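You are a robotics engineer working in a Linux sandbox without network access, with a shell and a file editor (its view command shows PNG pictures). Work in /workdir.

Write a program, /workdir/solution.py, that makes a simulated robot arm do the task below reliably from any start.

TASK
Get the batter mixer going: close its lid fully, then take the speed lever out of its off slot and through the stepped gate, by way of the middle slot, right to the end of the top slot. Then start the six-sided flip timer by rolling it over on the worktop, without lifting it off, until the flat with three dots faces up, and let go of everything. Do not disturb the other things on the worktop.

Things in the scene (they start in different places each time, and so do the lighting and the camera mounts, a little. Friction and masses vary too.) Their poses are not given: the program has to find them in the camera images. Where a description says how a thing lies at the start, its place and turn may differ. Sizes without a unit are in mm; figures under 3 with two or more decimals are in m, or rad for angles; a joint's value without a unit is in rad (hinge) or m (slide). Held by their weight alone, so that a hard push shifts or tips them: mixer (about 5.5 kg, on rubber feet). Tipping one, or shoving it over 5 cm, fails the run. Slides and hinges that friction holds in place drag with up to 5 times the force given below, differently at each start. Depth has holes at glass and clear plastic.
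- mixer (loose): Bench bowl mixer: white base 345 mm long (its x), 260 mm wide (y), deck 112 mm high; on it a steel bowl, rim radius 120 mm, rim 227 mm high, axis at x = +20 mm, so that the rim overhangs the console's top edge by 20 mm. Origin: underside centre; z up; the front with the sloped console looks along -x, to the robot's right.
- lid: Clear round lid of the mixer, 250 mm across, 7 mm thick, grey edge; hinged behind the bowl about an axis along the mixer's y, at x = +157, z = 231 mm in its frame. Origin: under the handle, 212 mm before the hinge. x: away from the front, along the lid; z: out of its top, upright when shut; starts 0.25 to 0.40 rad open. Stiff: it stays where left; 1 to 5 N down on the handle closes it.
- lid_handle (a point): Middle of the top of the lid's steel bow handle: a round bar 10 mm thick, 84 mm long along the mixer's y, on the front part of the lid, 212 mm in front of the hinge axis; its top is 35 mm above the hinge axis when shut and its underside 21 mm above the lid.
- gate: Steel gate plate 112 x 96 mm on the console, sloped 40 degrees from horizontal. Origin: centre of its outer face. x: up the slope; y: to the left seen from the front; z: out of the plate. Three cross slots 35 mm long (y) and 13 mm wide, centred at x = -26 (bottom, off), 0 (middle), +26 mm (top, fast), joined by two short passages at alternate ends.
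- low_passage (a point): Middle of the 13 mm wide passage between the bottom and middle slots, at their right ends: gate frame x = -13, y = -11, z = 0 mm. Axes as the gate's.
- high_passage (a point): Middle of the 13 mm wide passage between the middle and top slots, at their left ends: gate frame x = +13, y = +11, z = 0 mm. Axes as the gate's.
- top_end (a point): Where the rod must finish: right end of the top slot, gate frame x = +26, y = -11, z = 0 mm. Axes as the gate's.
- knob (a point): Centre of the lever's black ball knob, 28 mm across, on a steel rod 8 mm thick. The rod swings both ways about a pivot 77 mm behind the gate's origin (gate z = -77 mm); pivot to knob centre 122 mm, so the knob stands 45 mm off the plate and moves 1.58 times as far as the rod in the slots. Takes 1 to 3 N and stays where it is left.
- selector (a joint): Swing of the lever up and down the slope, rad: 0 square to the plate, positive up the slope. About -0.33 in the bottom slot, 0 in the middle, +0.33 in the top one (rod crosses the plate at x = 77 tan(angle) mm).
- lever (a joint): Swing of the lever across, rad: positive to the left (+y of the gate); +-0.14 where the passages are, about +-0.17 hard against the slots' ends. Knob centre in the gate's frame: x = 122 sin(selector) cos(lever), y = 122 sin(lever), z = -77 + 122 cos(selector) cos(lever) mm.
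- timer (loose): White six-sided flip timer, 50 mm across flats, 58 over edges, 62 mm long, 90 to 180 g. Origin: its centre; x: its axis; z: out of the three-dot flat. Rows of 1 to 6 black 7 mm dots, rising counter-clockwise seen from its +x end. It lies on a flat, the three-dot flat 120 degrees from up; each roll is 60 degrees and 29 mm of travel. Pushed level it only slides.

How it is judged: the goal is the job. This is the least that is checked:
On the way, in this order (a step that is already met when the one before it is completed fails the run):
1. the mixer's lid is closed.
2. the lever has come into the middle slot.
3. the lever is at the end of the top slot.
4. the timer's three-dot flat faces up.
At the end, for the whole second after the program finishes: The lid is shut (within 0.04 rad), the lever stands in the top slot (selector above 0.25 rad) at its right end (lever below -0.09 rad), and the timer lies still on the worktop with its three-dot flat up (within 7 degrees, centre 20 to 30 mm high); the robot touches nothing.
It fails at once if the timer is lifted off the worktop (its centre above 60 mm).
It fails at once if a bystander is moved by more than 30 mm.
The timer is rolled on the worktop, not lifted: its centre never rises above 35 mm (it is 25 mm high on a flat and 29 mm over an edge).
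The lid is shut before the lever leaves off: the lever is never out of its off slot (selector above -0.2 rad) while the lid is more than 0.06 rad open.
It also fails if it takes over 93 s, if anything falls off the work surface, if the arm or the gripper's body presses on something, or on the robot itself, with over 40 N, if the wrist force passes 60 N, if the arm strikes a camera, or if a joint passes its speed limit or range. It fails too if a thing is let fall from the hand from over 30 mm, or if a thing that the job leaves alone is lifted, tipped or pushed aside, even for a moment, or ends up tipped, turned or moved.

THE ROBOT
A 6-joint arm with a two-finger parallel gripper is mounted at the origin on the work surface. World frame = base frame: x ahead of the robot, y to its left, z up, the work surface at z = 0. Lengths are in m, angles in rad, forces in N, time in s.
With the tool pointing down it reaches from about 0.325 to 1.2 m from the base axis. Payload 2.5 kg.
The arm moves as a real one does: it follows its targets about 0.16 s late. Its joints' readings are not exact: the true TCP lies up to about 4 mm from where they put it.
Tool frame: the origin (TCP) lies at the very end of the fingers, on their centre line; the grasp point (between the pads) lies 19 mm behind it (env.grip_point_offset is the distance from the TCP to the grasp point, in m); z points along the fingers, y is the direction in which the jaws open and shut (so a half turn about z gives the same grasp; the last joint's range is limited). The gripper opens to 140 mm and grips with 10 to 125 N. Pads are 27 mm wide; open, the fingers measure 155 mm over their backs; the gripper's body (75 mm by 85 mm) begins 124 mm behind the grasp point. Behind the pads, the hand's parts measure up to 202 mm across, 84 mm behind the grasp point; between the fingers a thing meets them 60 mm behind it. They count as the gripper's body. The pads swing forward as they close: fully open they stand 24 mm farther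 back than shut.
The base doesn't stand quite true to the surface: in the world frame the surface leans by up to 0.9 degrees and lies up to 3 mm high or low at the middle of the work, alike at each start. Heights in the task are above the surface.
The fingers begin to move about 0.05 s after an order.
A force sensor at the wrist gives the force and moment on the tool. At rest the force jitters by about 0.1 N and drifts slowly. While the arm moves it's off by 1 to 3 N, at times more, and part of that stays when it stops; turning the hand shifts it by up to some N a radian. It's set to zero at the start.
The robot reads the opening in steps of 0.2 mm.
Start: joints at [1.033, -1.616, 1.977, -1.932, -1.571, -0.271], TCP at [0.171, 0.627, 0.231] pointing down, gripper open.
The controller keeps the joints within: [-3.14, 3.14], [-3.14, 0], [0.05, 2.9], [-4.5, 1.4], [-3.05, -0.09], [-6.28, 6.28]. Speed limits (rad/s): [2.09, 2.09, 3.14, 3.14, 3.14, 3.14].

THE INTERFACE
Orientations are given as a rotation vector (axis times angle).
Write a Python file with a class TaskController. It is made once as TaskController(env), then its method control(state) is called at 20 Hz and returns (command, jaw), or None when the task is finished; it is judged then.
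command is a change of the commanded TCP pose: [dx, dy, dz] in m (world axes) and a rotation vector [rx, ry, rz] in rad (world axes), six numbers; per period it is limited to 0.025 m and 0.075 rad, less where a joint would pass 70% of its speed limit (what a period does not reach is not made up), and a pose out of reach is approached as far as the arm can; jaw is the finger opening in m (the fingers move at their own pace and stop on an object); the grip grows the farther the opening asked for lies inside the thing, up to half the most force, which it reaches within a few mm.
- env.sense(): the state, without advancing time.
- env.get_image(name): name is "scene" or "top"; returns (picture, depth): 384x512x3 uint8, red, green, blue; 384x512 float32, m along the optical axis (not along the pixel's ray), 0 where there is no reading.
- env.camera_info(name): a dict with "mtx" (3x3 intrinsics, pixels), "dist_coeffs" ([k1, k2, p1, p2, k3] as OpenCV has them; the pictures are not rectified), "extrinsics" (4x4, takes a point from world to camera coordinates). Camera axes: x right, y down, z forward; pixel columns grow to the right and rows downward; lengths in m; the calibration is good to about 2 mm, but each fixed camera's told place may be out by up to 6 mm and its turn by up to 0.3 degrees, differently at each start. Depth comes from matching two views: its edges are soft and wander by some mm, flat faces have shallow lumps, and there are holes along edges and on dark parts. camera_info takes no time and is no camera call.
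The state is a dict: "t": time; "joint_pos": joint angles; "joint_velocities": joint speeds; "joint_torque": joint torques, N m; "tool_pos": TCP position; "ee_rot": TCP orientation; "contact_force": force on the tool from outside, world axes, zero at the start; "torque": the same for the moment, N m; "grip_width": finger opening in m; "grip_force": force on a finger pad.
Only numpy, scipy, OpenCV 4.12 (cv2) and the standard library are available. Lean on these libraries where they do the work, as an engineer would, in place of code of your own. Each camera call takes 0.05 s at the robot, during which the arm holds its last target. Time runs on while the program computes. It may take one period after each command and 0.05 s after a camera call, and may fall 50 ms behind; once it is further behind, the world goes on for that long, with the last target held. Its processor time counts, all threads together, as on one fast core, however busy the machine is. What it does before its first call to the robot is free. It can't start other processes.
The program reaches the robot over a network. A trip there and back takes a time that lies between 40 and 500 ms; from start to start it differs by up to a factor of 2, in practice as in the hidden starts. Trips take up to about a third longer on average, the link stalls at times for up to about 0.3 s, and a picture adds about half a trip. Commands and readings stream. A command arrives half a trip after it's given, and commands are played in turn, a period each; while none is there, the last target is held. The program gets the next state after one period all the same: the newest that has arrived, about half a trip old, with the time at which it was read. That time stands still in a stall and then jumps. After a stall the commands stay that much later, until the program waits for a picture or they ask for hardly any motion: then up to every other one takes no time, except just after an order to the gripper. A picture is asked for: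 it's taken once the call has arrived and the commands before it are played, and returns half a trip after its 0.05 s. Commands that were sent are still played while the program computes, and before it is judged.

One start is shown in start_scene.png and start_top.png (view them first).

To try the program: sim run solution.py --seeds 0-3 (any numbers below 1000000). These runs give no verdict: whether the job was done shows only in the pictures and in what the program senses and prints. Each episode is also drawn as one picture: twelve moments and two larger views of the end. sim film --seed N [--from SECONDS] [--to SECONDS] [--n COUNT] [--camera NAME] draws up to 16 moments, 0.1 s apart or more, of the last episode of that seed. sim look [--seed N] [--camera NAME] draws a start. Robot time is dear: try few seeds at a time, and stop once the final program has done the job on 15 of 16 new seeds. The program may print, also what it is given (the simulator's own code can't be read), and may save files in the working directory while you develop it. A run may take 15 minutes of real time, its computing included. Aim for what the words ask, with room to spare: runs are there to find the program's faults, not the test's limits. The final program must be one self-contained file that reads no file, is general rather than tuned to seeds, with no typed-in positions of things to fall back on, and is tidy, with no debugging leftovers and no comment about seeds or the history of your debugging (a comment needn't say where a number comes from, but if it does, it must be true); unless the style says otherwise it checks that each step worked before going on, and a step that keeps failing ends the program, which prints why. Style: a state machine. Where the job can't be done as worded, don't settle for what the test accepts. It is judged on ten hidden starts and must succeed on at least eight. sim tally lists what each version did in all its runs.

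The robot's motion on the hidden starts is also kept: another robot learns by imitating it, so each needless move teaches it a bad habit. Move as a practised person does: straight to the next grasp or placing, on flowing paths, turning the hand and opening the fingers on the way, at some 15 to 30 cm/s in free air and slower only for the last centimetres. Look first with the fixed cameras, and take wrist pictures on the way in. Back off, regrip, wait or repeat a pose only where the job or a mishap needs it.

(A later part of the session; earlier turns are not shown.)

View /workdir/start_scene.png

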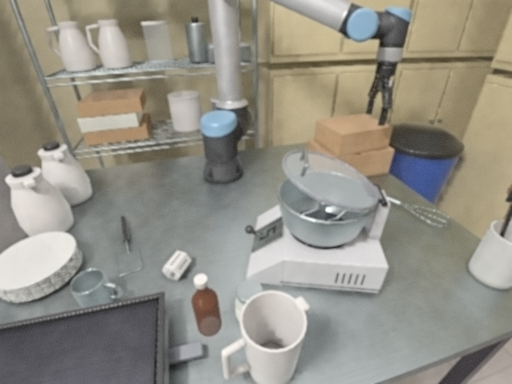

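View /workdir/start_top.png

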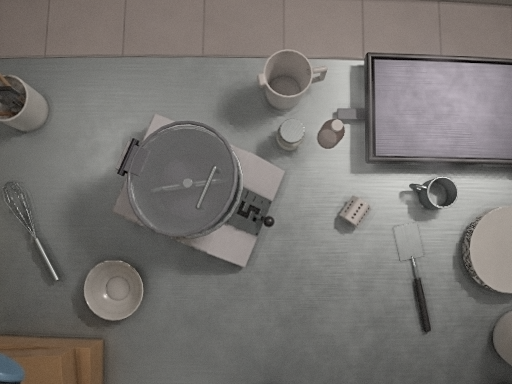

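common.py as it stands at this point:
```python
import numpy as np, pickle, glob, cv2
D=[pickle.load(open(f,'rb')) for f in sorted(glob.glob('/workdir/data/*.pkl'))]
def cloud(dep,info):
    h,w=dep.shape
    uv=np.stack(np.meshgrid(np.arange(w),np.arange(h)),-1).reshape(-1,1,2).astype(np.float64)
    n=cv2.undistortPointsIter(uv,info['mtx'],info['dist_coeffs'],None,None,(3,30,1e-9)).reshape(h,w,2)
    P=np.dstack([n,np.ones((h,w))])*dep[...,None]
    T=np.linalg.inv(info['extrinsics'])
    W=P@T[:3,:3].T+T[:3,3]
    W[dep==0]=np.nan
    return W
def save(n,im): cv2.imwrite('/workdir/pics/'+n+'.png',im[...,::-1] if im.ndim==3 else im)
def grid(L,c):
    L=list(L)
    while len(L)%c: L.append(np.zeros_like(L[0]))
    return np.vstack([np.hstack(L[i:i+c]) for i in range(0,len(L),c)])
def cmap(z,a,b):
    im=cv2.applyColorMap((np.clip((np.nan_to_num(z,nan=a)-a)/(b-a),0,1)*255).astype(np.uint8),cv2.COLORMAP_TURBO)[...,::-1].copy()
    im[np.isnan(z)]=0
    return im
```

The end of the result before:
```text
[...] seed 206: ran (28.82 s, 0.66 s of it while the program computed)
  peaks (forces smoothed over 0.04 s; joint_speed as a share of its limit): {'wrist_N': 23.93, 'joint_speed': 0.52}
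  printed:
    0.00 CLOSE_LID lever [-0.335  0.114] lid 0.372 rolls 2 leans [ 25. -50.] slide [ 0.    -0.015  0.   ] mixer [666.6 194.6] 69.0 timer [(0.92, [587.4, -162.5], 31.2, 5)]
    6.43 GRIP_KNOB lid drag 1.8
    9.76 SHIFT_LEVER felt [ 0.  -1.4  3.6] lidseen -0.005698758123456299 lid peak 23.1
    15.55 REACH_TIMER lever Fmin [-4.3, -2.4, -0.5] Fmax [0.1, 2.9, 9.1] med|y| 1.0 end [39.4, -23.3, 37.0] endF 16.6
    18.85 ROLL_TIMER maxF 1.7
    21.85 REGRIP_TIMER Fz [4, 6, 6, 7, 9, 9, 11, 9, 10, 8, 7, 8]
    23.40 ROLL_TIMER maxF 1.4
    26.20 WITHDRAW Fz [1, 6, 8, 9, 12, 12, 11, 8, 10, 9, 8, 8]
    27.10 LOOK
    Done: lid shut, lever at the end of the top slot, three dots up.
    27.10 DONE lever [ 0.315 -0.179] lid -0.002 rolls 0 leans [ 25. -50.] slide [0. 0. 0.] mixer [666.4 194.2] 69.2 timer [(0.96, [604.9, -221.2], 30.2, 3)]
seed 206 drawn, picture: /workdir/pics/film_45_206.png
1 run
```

```bash
cd /workdir; awk 'length>100' solution.py; md5sum solution.py; sim run solution.py --seeds 300-305 | grep -v "printed:\|drawn"
```

```text
2b1fdcee0d095f2db82287c7740a0e82  solution.py
seed 300: ran (26.87 s, 0.41 s of it while the program computed)
  peaks (forces smoothed over 0.04 s; joint_speed as a share of its limit): {'wrist_N': 22.99, 'joint_speed': 0.38}
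    Done: lid shut, lever at the end of the top slot, three dots up.
seed 301: ran (27.05 s, 0.3 s of it while the program computed)
  peaks (forces smoothed over 0.04 s; joint_speed as a share of its limit): {'wrist_N': 20.85, 'joint_speed': 0.33}
    Done: lid shut, lever at the end of the top slot, three dots up.
seed 302: ran (26.89 s, 0.32 s of it while the program computed)
  peaks (forces smoothed over 0.04 s; joint_speed as a share of its limit): {'wrist_N': 24.48, 'joint_speed': 0.36}
    Done: lid shut, lever at the end of the top slot, three dots up.
seed 303: ran (27.06 s, 0.27 s of it while the program computed)
  peaks (forces smoothed over 0.04 s; joint_speed as a share of its limit): {'wrist_N': 23.06, 'joint_speed': 0.49}
    Done: lid shut, lever at the end of the top slot, three dots up.
seed 304: ran (27.6 s, 0.23 s of it while the program computed)
  peaks (forces smoothed over 0.04 s; joint_speed as a share of its limit): {'wrist_N': 21.75, 'joint_speed': 0.34}
    Done: lid shut, lever at the end of the top slot, three dots up.
seed 305: ran (27.67 s, 0.19 s of it while the program computed)
  peaks (forces smoothed over 0.04 s; joint_speed as a share of its limit): {'wrist_N': 24.81, 'joint_speed': 0.39}
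    Done: lid shut, lever at the end of the top slot, three dots up.
6 run
```

```bash
cd /workdir; sim run solution.py --seeds 306-310 | grep -v "printed:\|drawn"; sim run solution.py --seeds 311-315 | grep -v "printed:\|drawn"; sim tally; python3 -c "
from common import *
L=[]
for s in range(300,316):
    a=cv2.imread(glob.glob('pics/film_*_%d.png'%s)[0])[675:,:600,::-1]
    L.append(cv2.resize(a[130:330,170:490],None,fx=3,fy=3,interpolation=cv2.INTER_CUBIC))
save('a',grid(L[:8],2));save('b',grid(L[8:],2))"
```

View /workdir/pics/a.png

View /workdir/pics/b.png

```text
seed 306: ran (27.67 s, 0.27 s of it while the program computed)
  peaks (forces smoothed over 0.04 s; joint_speed as a share of its limit): {'wrist_N': 21.7, 'joint_speed': 0.35}
    Done: lid shut, lever at the end of the top slot, three dots up.
seed 307: ran (27.97 s, 0.23 s of it while the program computed)
  peaks (forces smoothed over 0.04 s; joint_speed as a share of its limit): {'wrist_N': 23.03, 'joint_speed': 0.35}
    Done: lid shut, lever at the end of the top slot, three dots up.
seed 308: ran (26.75 s, 0.36 s of it while the program computed)
  peaks (forces smoothed over 0.04 s; joint_speed as a share of its limit): {'wrist_N': 19.55, 'joint_speed': 0.41}
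    Done: lid shut, lever at the end of the top slot, three dots up.
seed 309: ran (26.63 s, 0.34 s of it while the program computed)
  peaks (forces smoothed over 0.04 s; joint_speed as a share of its limit): {'wrist_N': 18.5, 'joint_speed': 0.38}
    Done: lid shut, lever at the end of the top slot, three dots up.
seed 310: ran (26.69 s, 0.33 s of it while the program computed)
  peaks (forces smoothed over 0.04 s; joint_speed as a share of its limit): {'wrist_N': 22.81, 'joint_speed': 0.36}
    Done: lid shut, lever at the end of the top slot, three dots up.
5 run
seed 311: ran (26.95 s, 0.26 s of it while the program computed)
  peaks (forces smoothed over 0.04 s; joint_speed as a share of its limit): {'wrist_N': 22.44, 'joint_speed': 0.42}
    Done: lid shut, lever at the end of the top slot, three dots up.
seed 312: ran (27.47 s, 0.38 s of it while the program computed)
  peaks (forces smoothed over 0.04 s; joint_speed as a share of its limit): {'wrist_N': 23.05, 'joint_speed': 0.43}
    Done: lid shut, lever at the end of the top slot, three dots up.
seed 313: ran (27.19 s, 0.39 s of it while the program computed)
  peaks (forces smoothed over 0.04 s; joint_speed as a share of its limit): {'wrist_N': 25.07, 'joint_speed': 0.39}
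    Done: lid shut, lever at the end of the top slot, three dots up.
seed 314: ran (26.74 s, 0.42 s of it while the program computed)
  peaks (forces smoothed over 0.04 s; joint_speed as a share of its limit): {'wrist_N': 21.24, 'joint_speed': 0.35}
    Done: lid shut, lever at the end of the top slot, three dots up.
seed 315: ran (27.34 s, 0.24 s of it while the program computed)
  peaks (forces smoothed over 0.04 s; joint_speed as a share of its limit): {'wrist_N': 22.03, 'joint_speed': 0.34}
    Done: lid shut, lever at the end of the top slot, three dots up.
5 run
version 1, grab.py: 1 runs, on seeds 0; peak wrist force 0 N, highest fall 0 mm, largest shift of a thing to be left alone 0 mm
version 2, grab.py: 19 runs, on seeds 1-11,106-107,109-111,117,119,122; peak wrist force 0 N, highest fall 0 mm, largest shift of a thing to be left alone 0 mm
version 3, exp1.py: 1 runs, on seeds 0; peak wrist force 37 N, highest fall 0 mm, largest shift of a thing to be left alone 0 mm
version 4, dev.py: 1 runs, on seeds 0; peak wrist force 34 N, highest fall 0 mm, largest shift of a thing to be left alone 0 mm
version 5, dev.py: 4 runs, on seeds 1-4; peak wrist force 34 N, highest fall 0 mm, largest shift of a thing to be left alone 0 mm
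version 6, dev.py: 5 runs, on seeds 106,109-110,119,122; peak wrist force 66 N, highest fall 0 mm, largest shift of a thing to be left alone 0 mm
version 7, dev.py: 1 runs, on seeds 119; peak wrist force 25 N, highest fall 0 mm, largest shift of a thing to be left alone 0 mm
version 8, inj.py: 1 runs, on seeds 5; peak wrist force 25 N, highest fall 0 mm, largest shift of a thing to be left alone 0 mm
version 9, solution.py: 10 runs, on seeds 200-209; peak wrist force 29 N, highest fall 0 mm, largest shift of a thing to be left alone 0 mm
version 10, dev.py: 1 runs, on seeds 206; peak wrist force 24 N, highest fall 0 mm, largest shift of a thing to be left alone 0 mm
version 11, dev.py: 1 runs, on seeds 206; peak wrist force 24 N, highest fall 0 mm, largest shift of a thing to be left alone 0 mm
version 12, solution.py as it stands: 16 runs, on seeds 300-315; peak wrist force 25 N, highest fall 0 mm, largest shift of a thing to be left alone 0 mm
```

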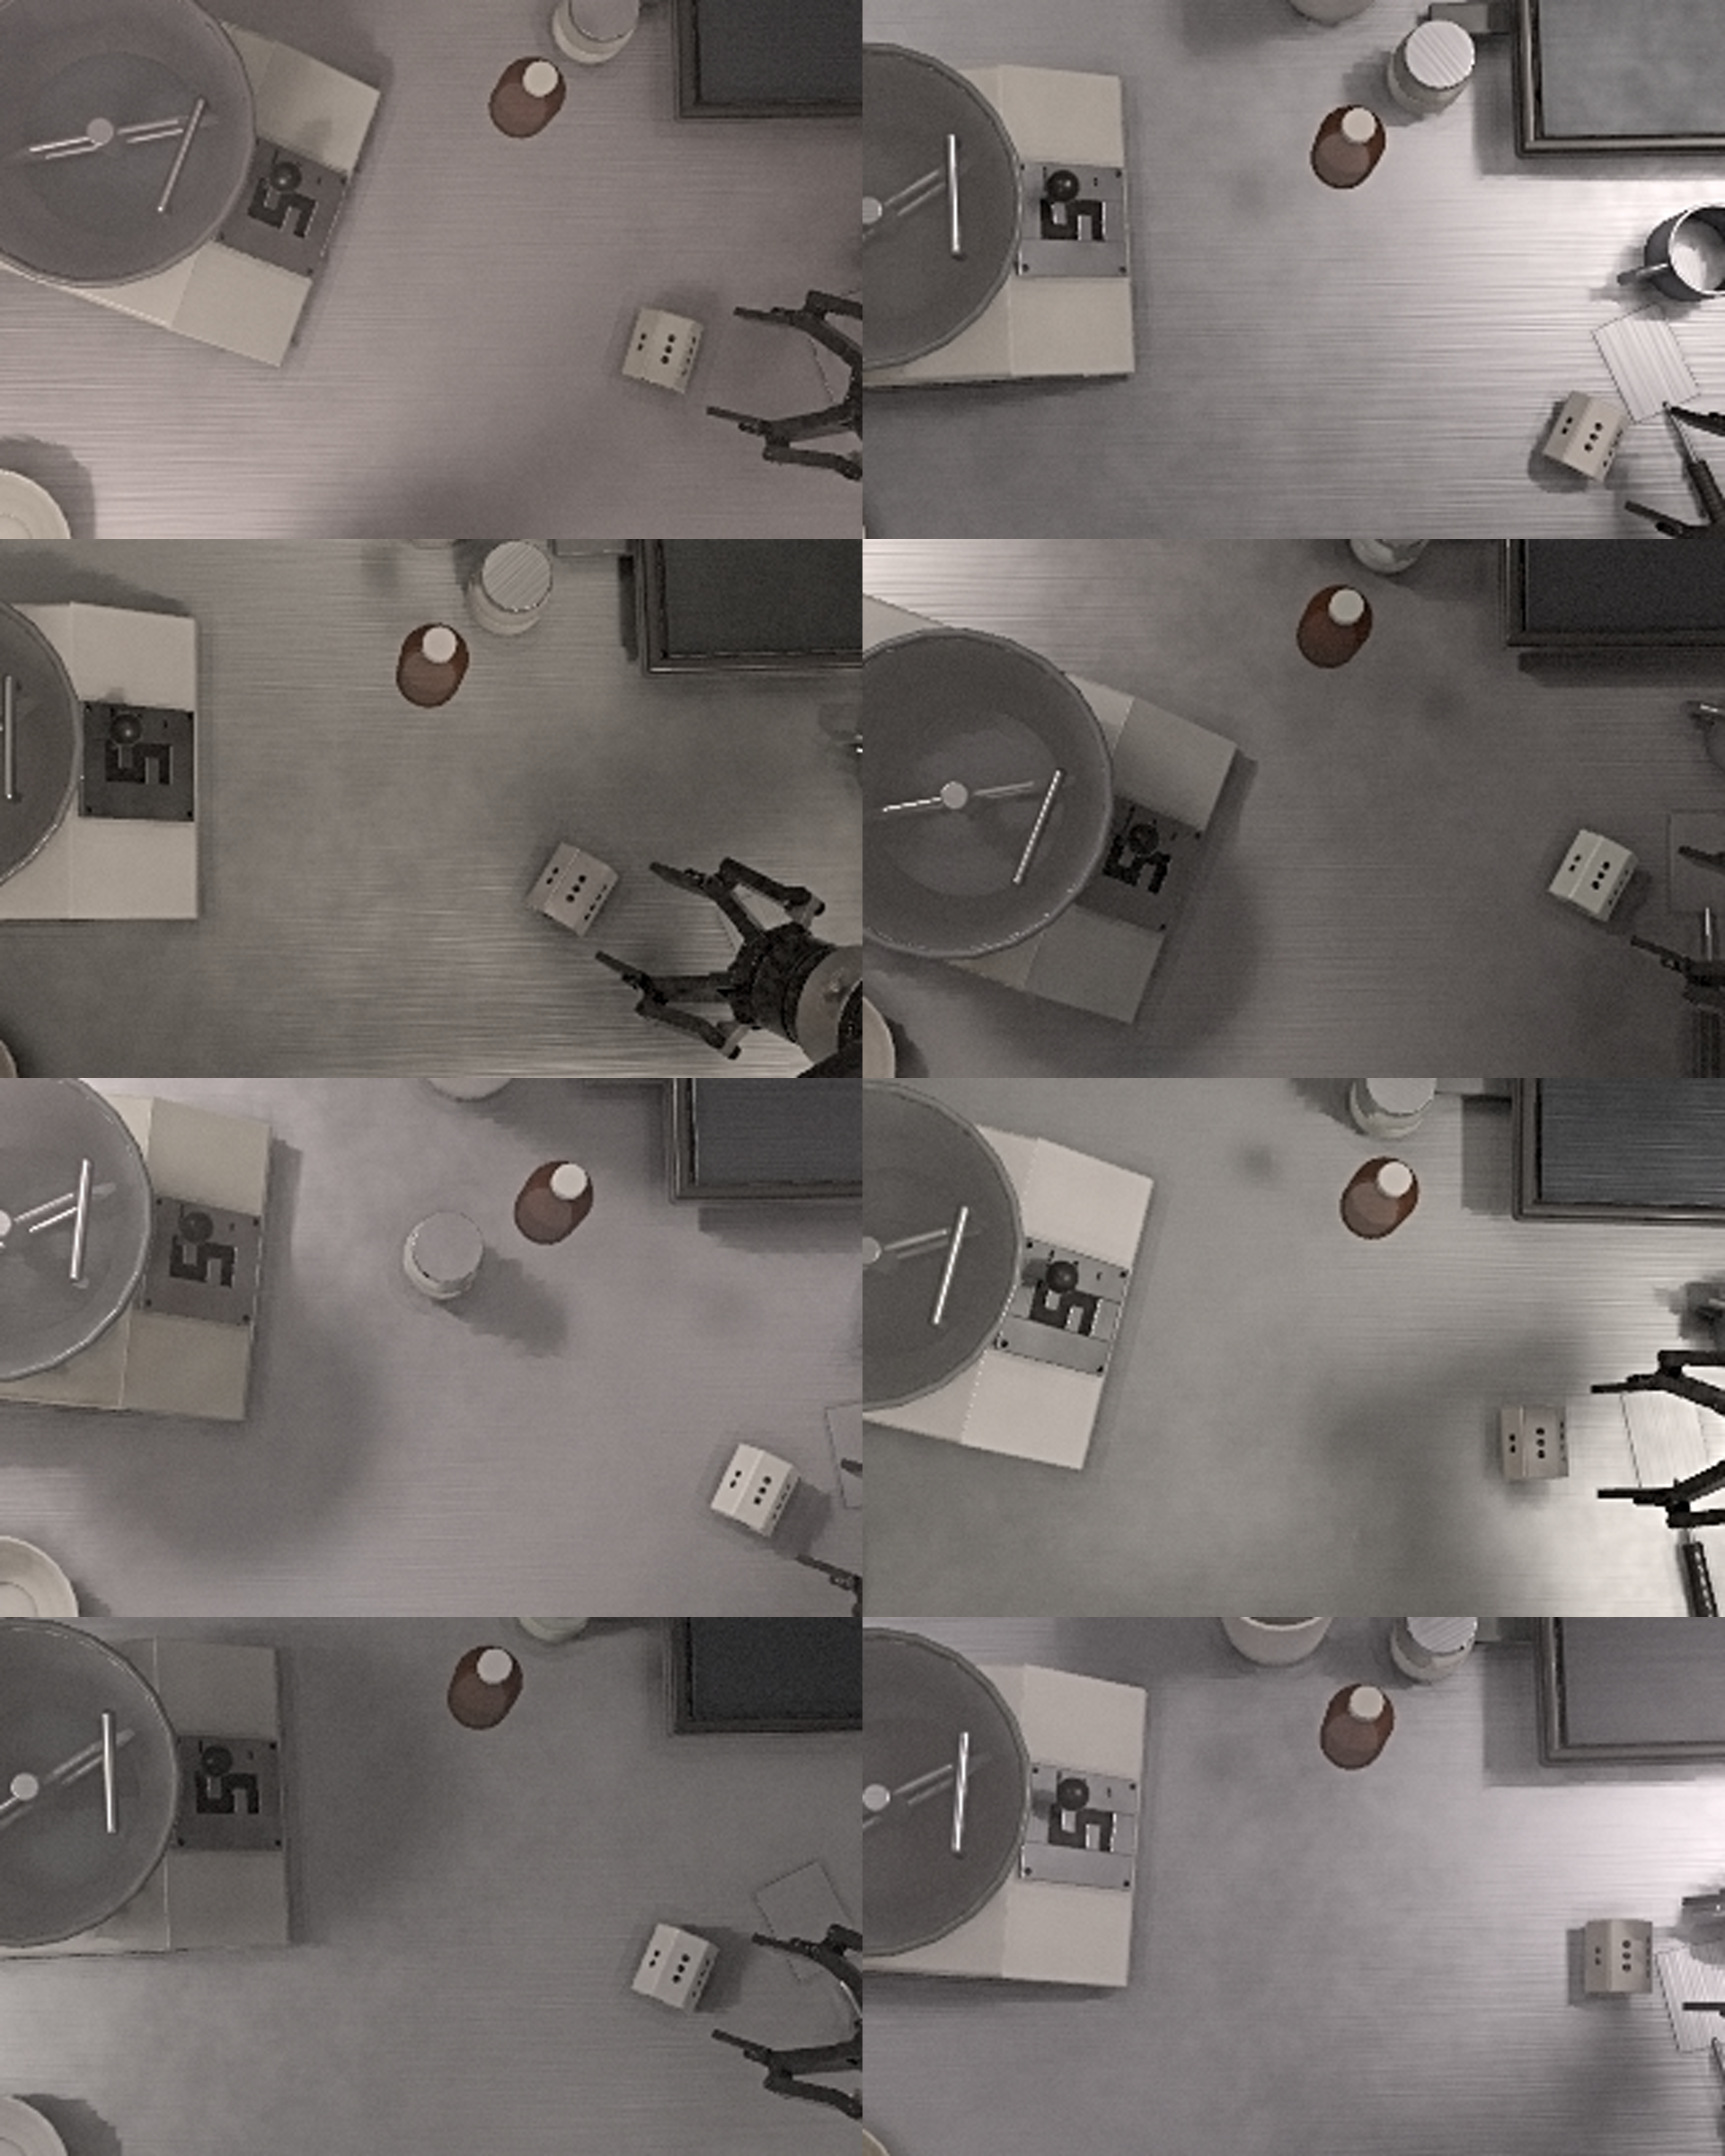

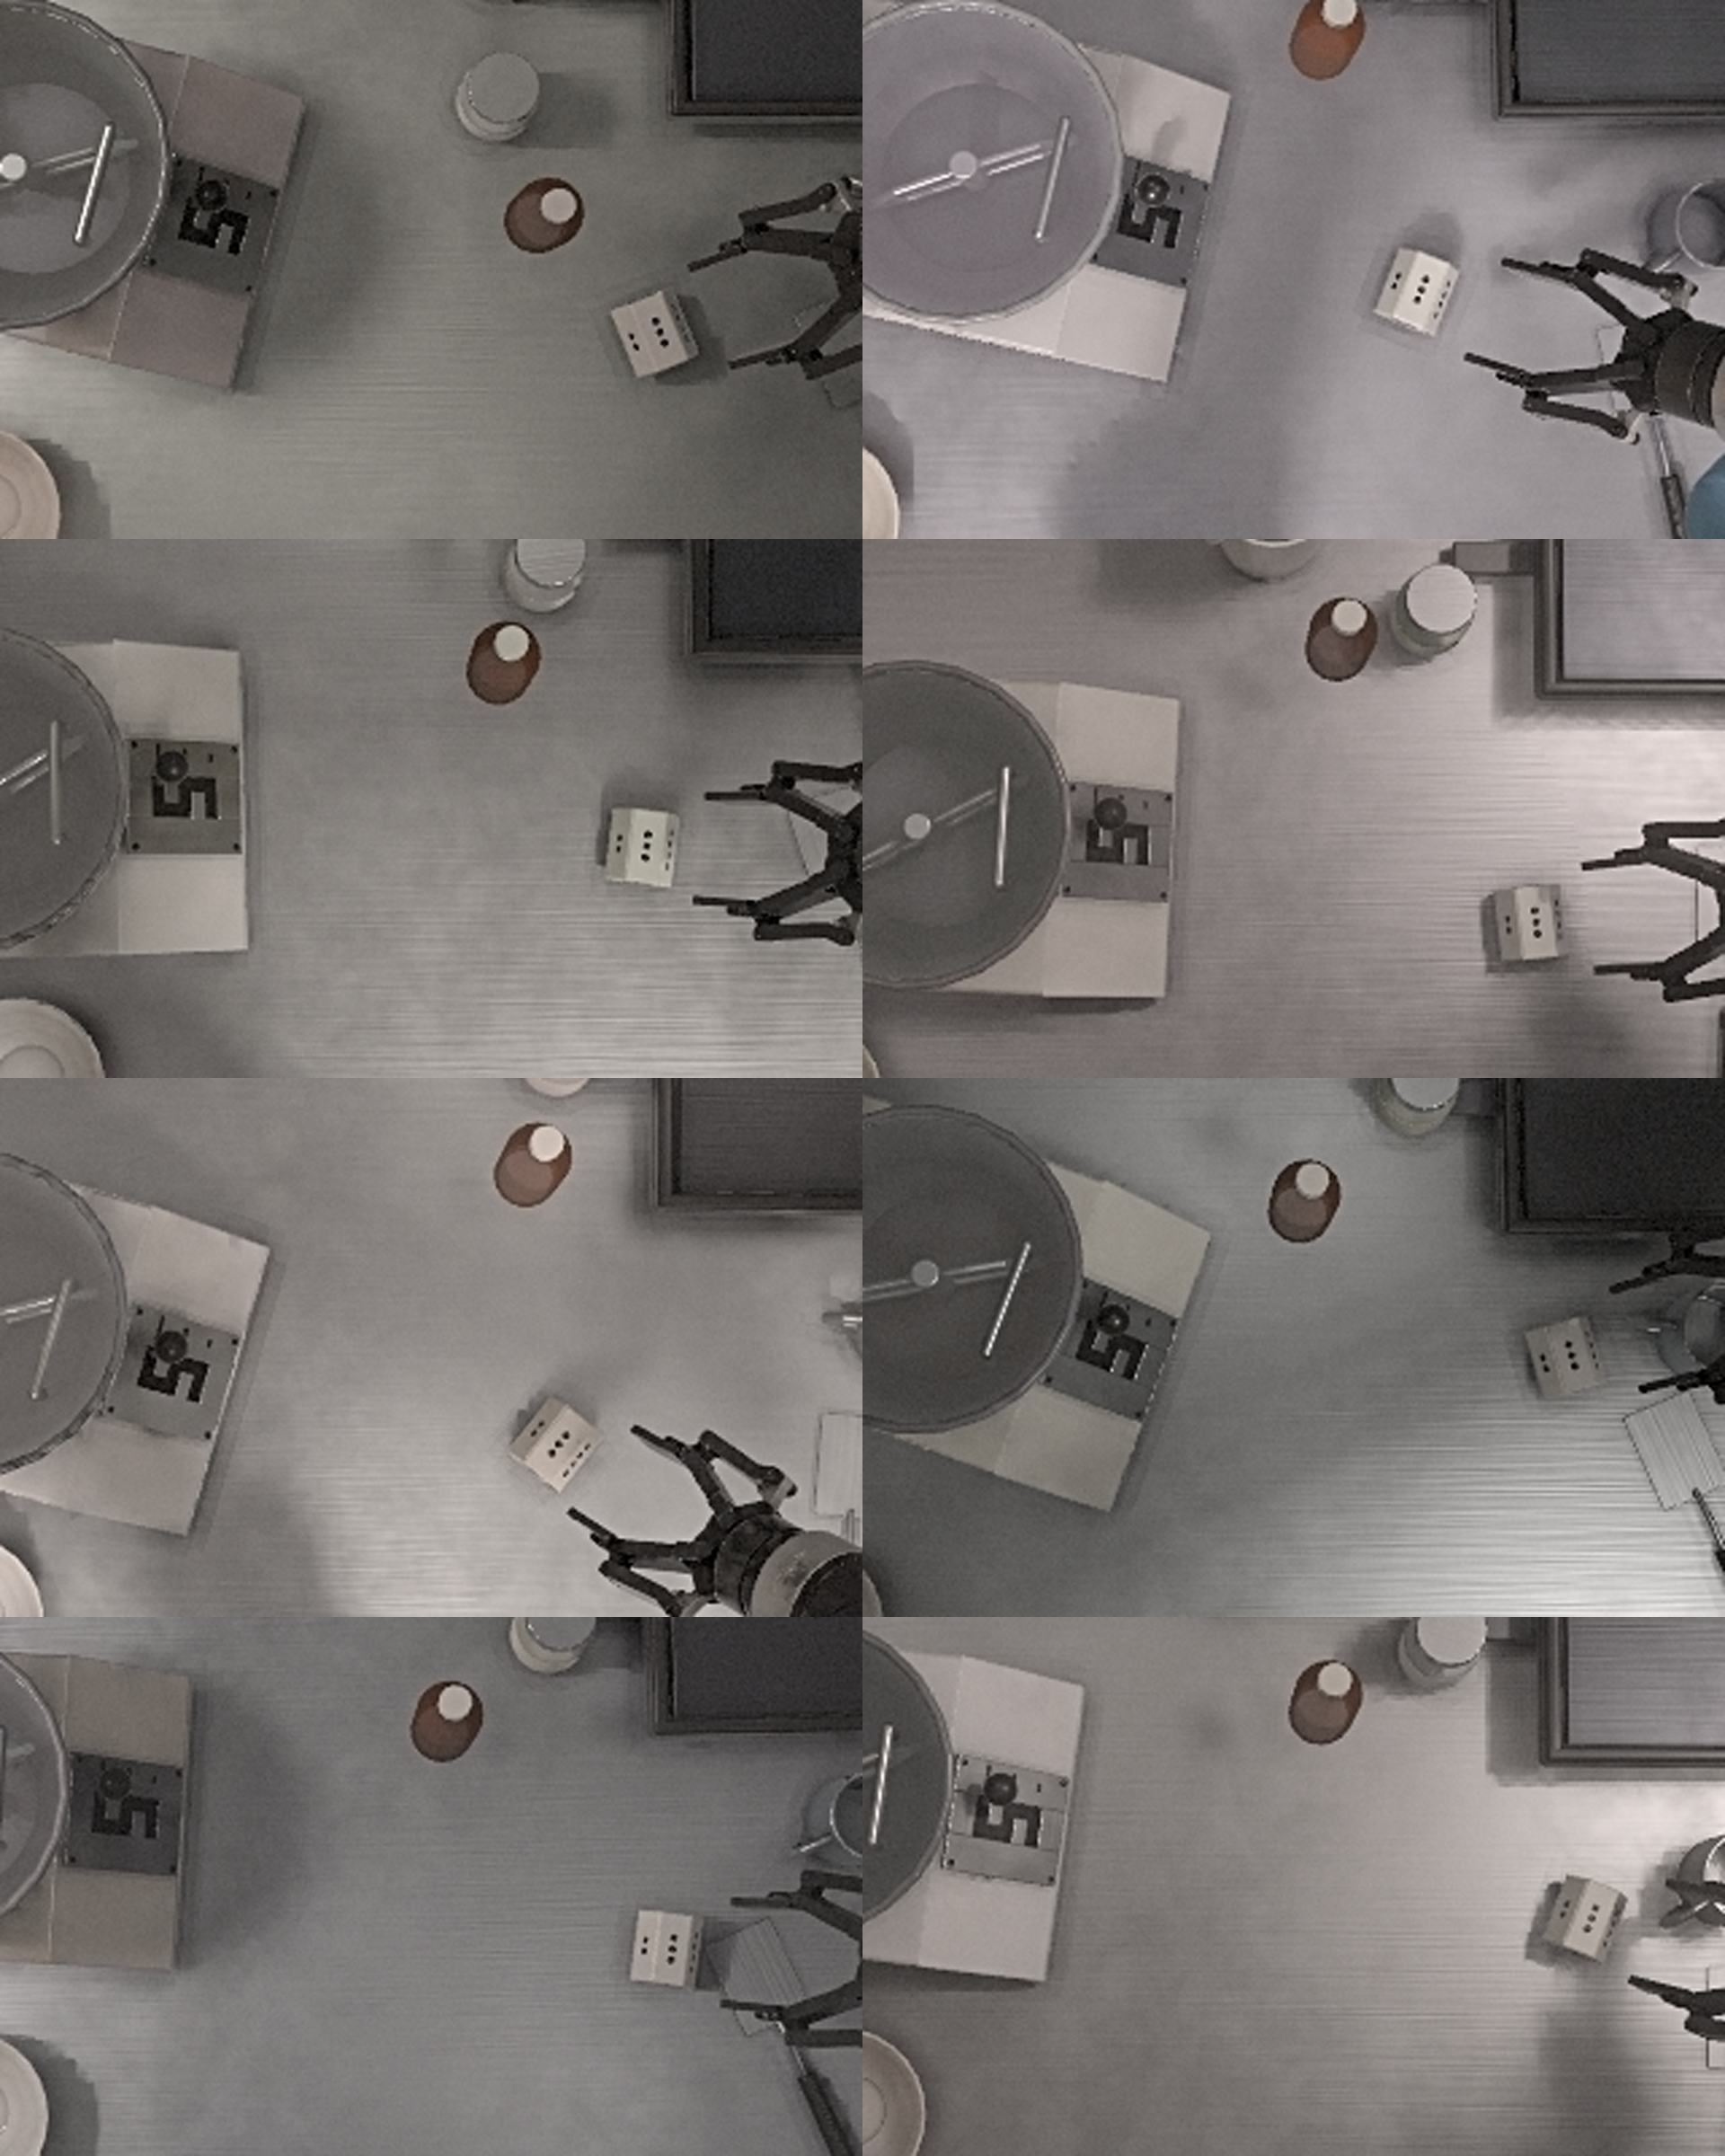

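```bash
cd /workdir; md5sum solution.py; grep -n "print(\|seed\|open(\|pickle\|^import\|^from" solution.py
```

```text
2b1fdcee0d095f2db82287c7740a0e82  solution.py
6:import itertools
7:from collections import Counter, namedtuple
8:from enum import Enum, auto
10:import cv2
11:import numpy as np
12:from scipy import ndimage, optimize
13:from scipy.interpolate import CubicHermiteSpline
14:from scipy.spatial.transform import Rotation
775:        print(f"{self.state.name} failed: {failure}")
777:            print(f"Giving up: {self.state.name} keeps failing.")
908:            print("Done: lid shut, lever at the end of the top slot, three dots up.")
912:            print(f"Giving up: {step.name} is still not done after {MAX_FAILURES} tries.")
```

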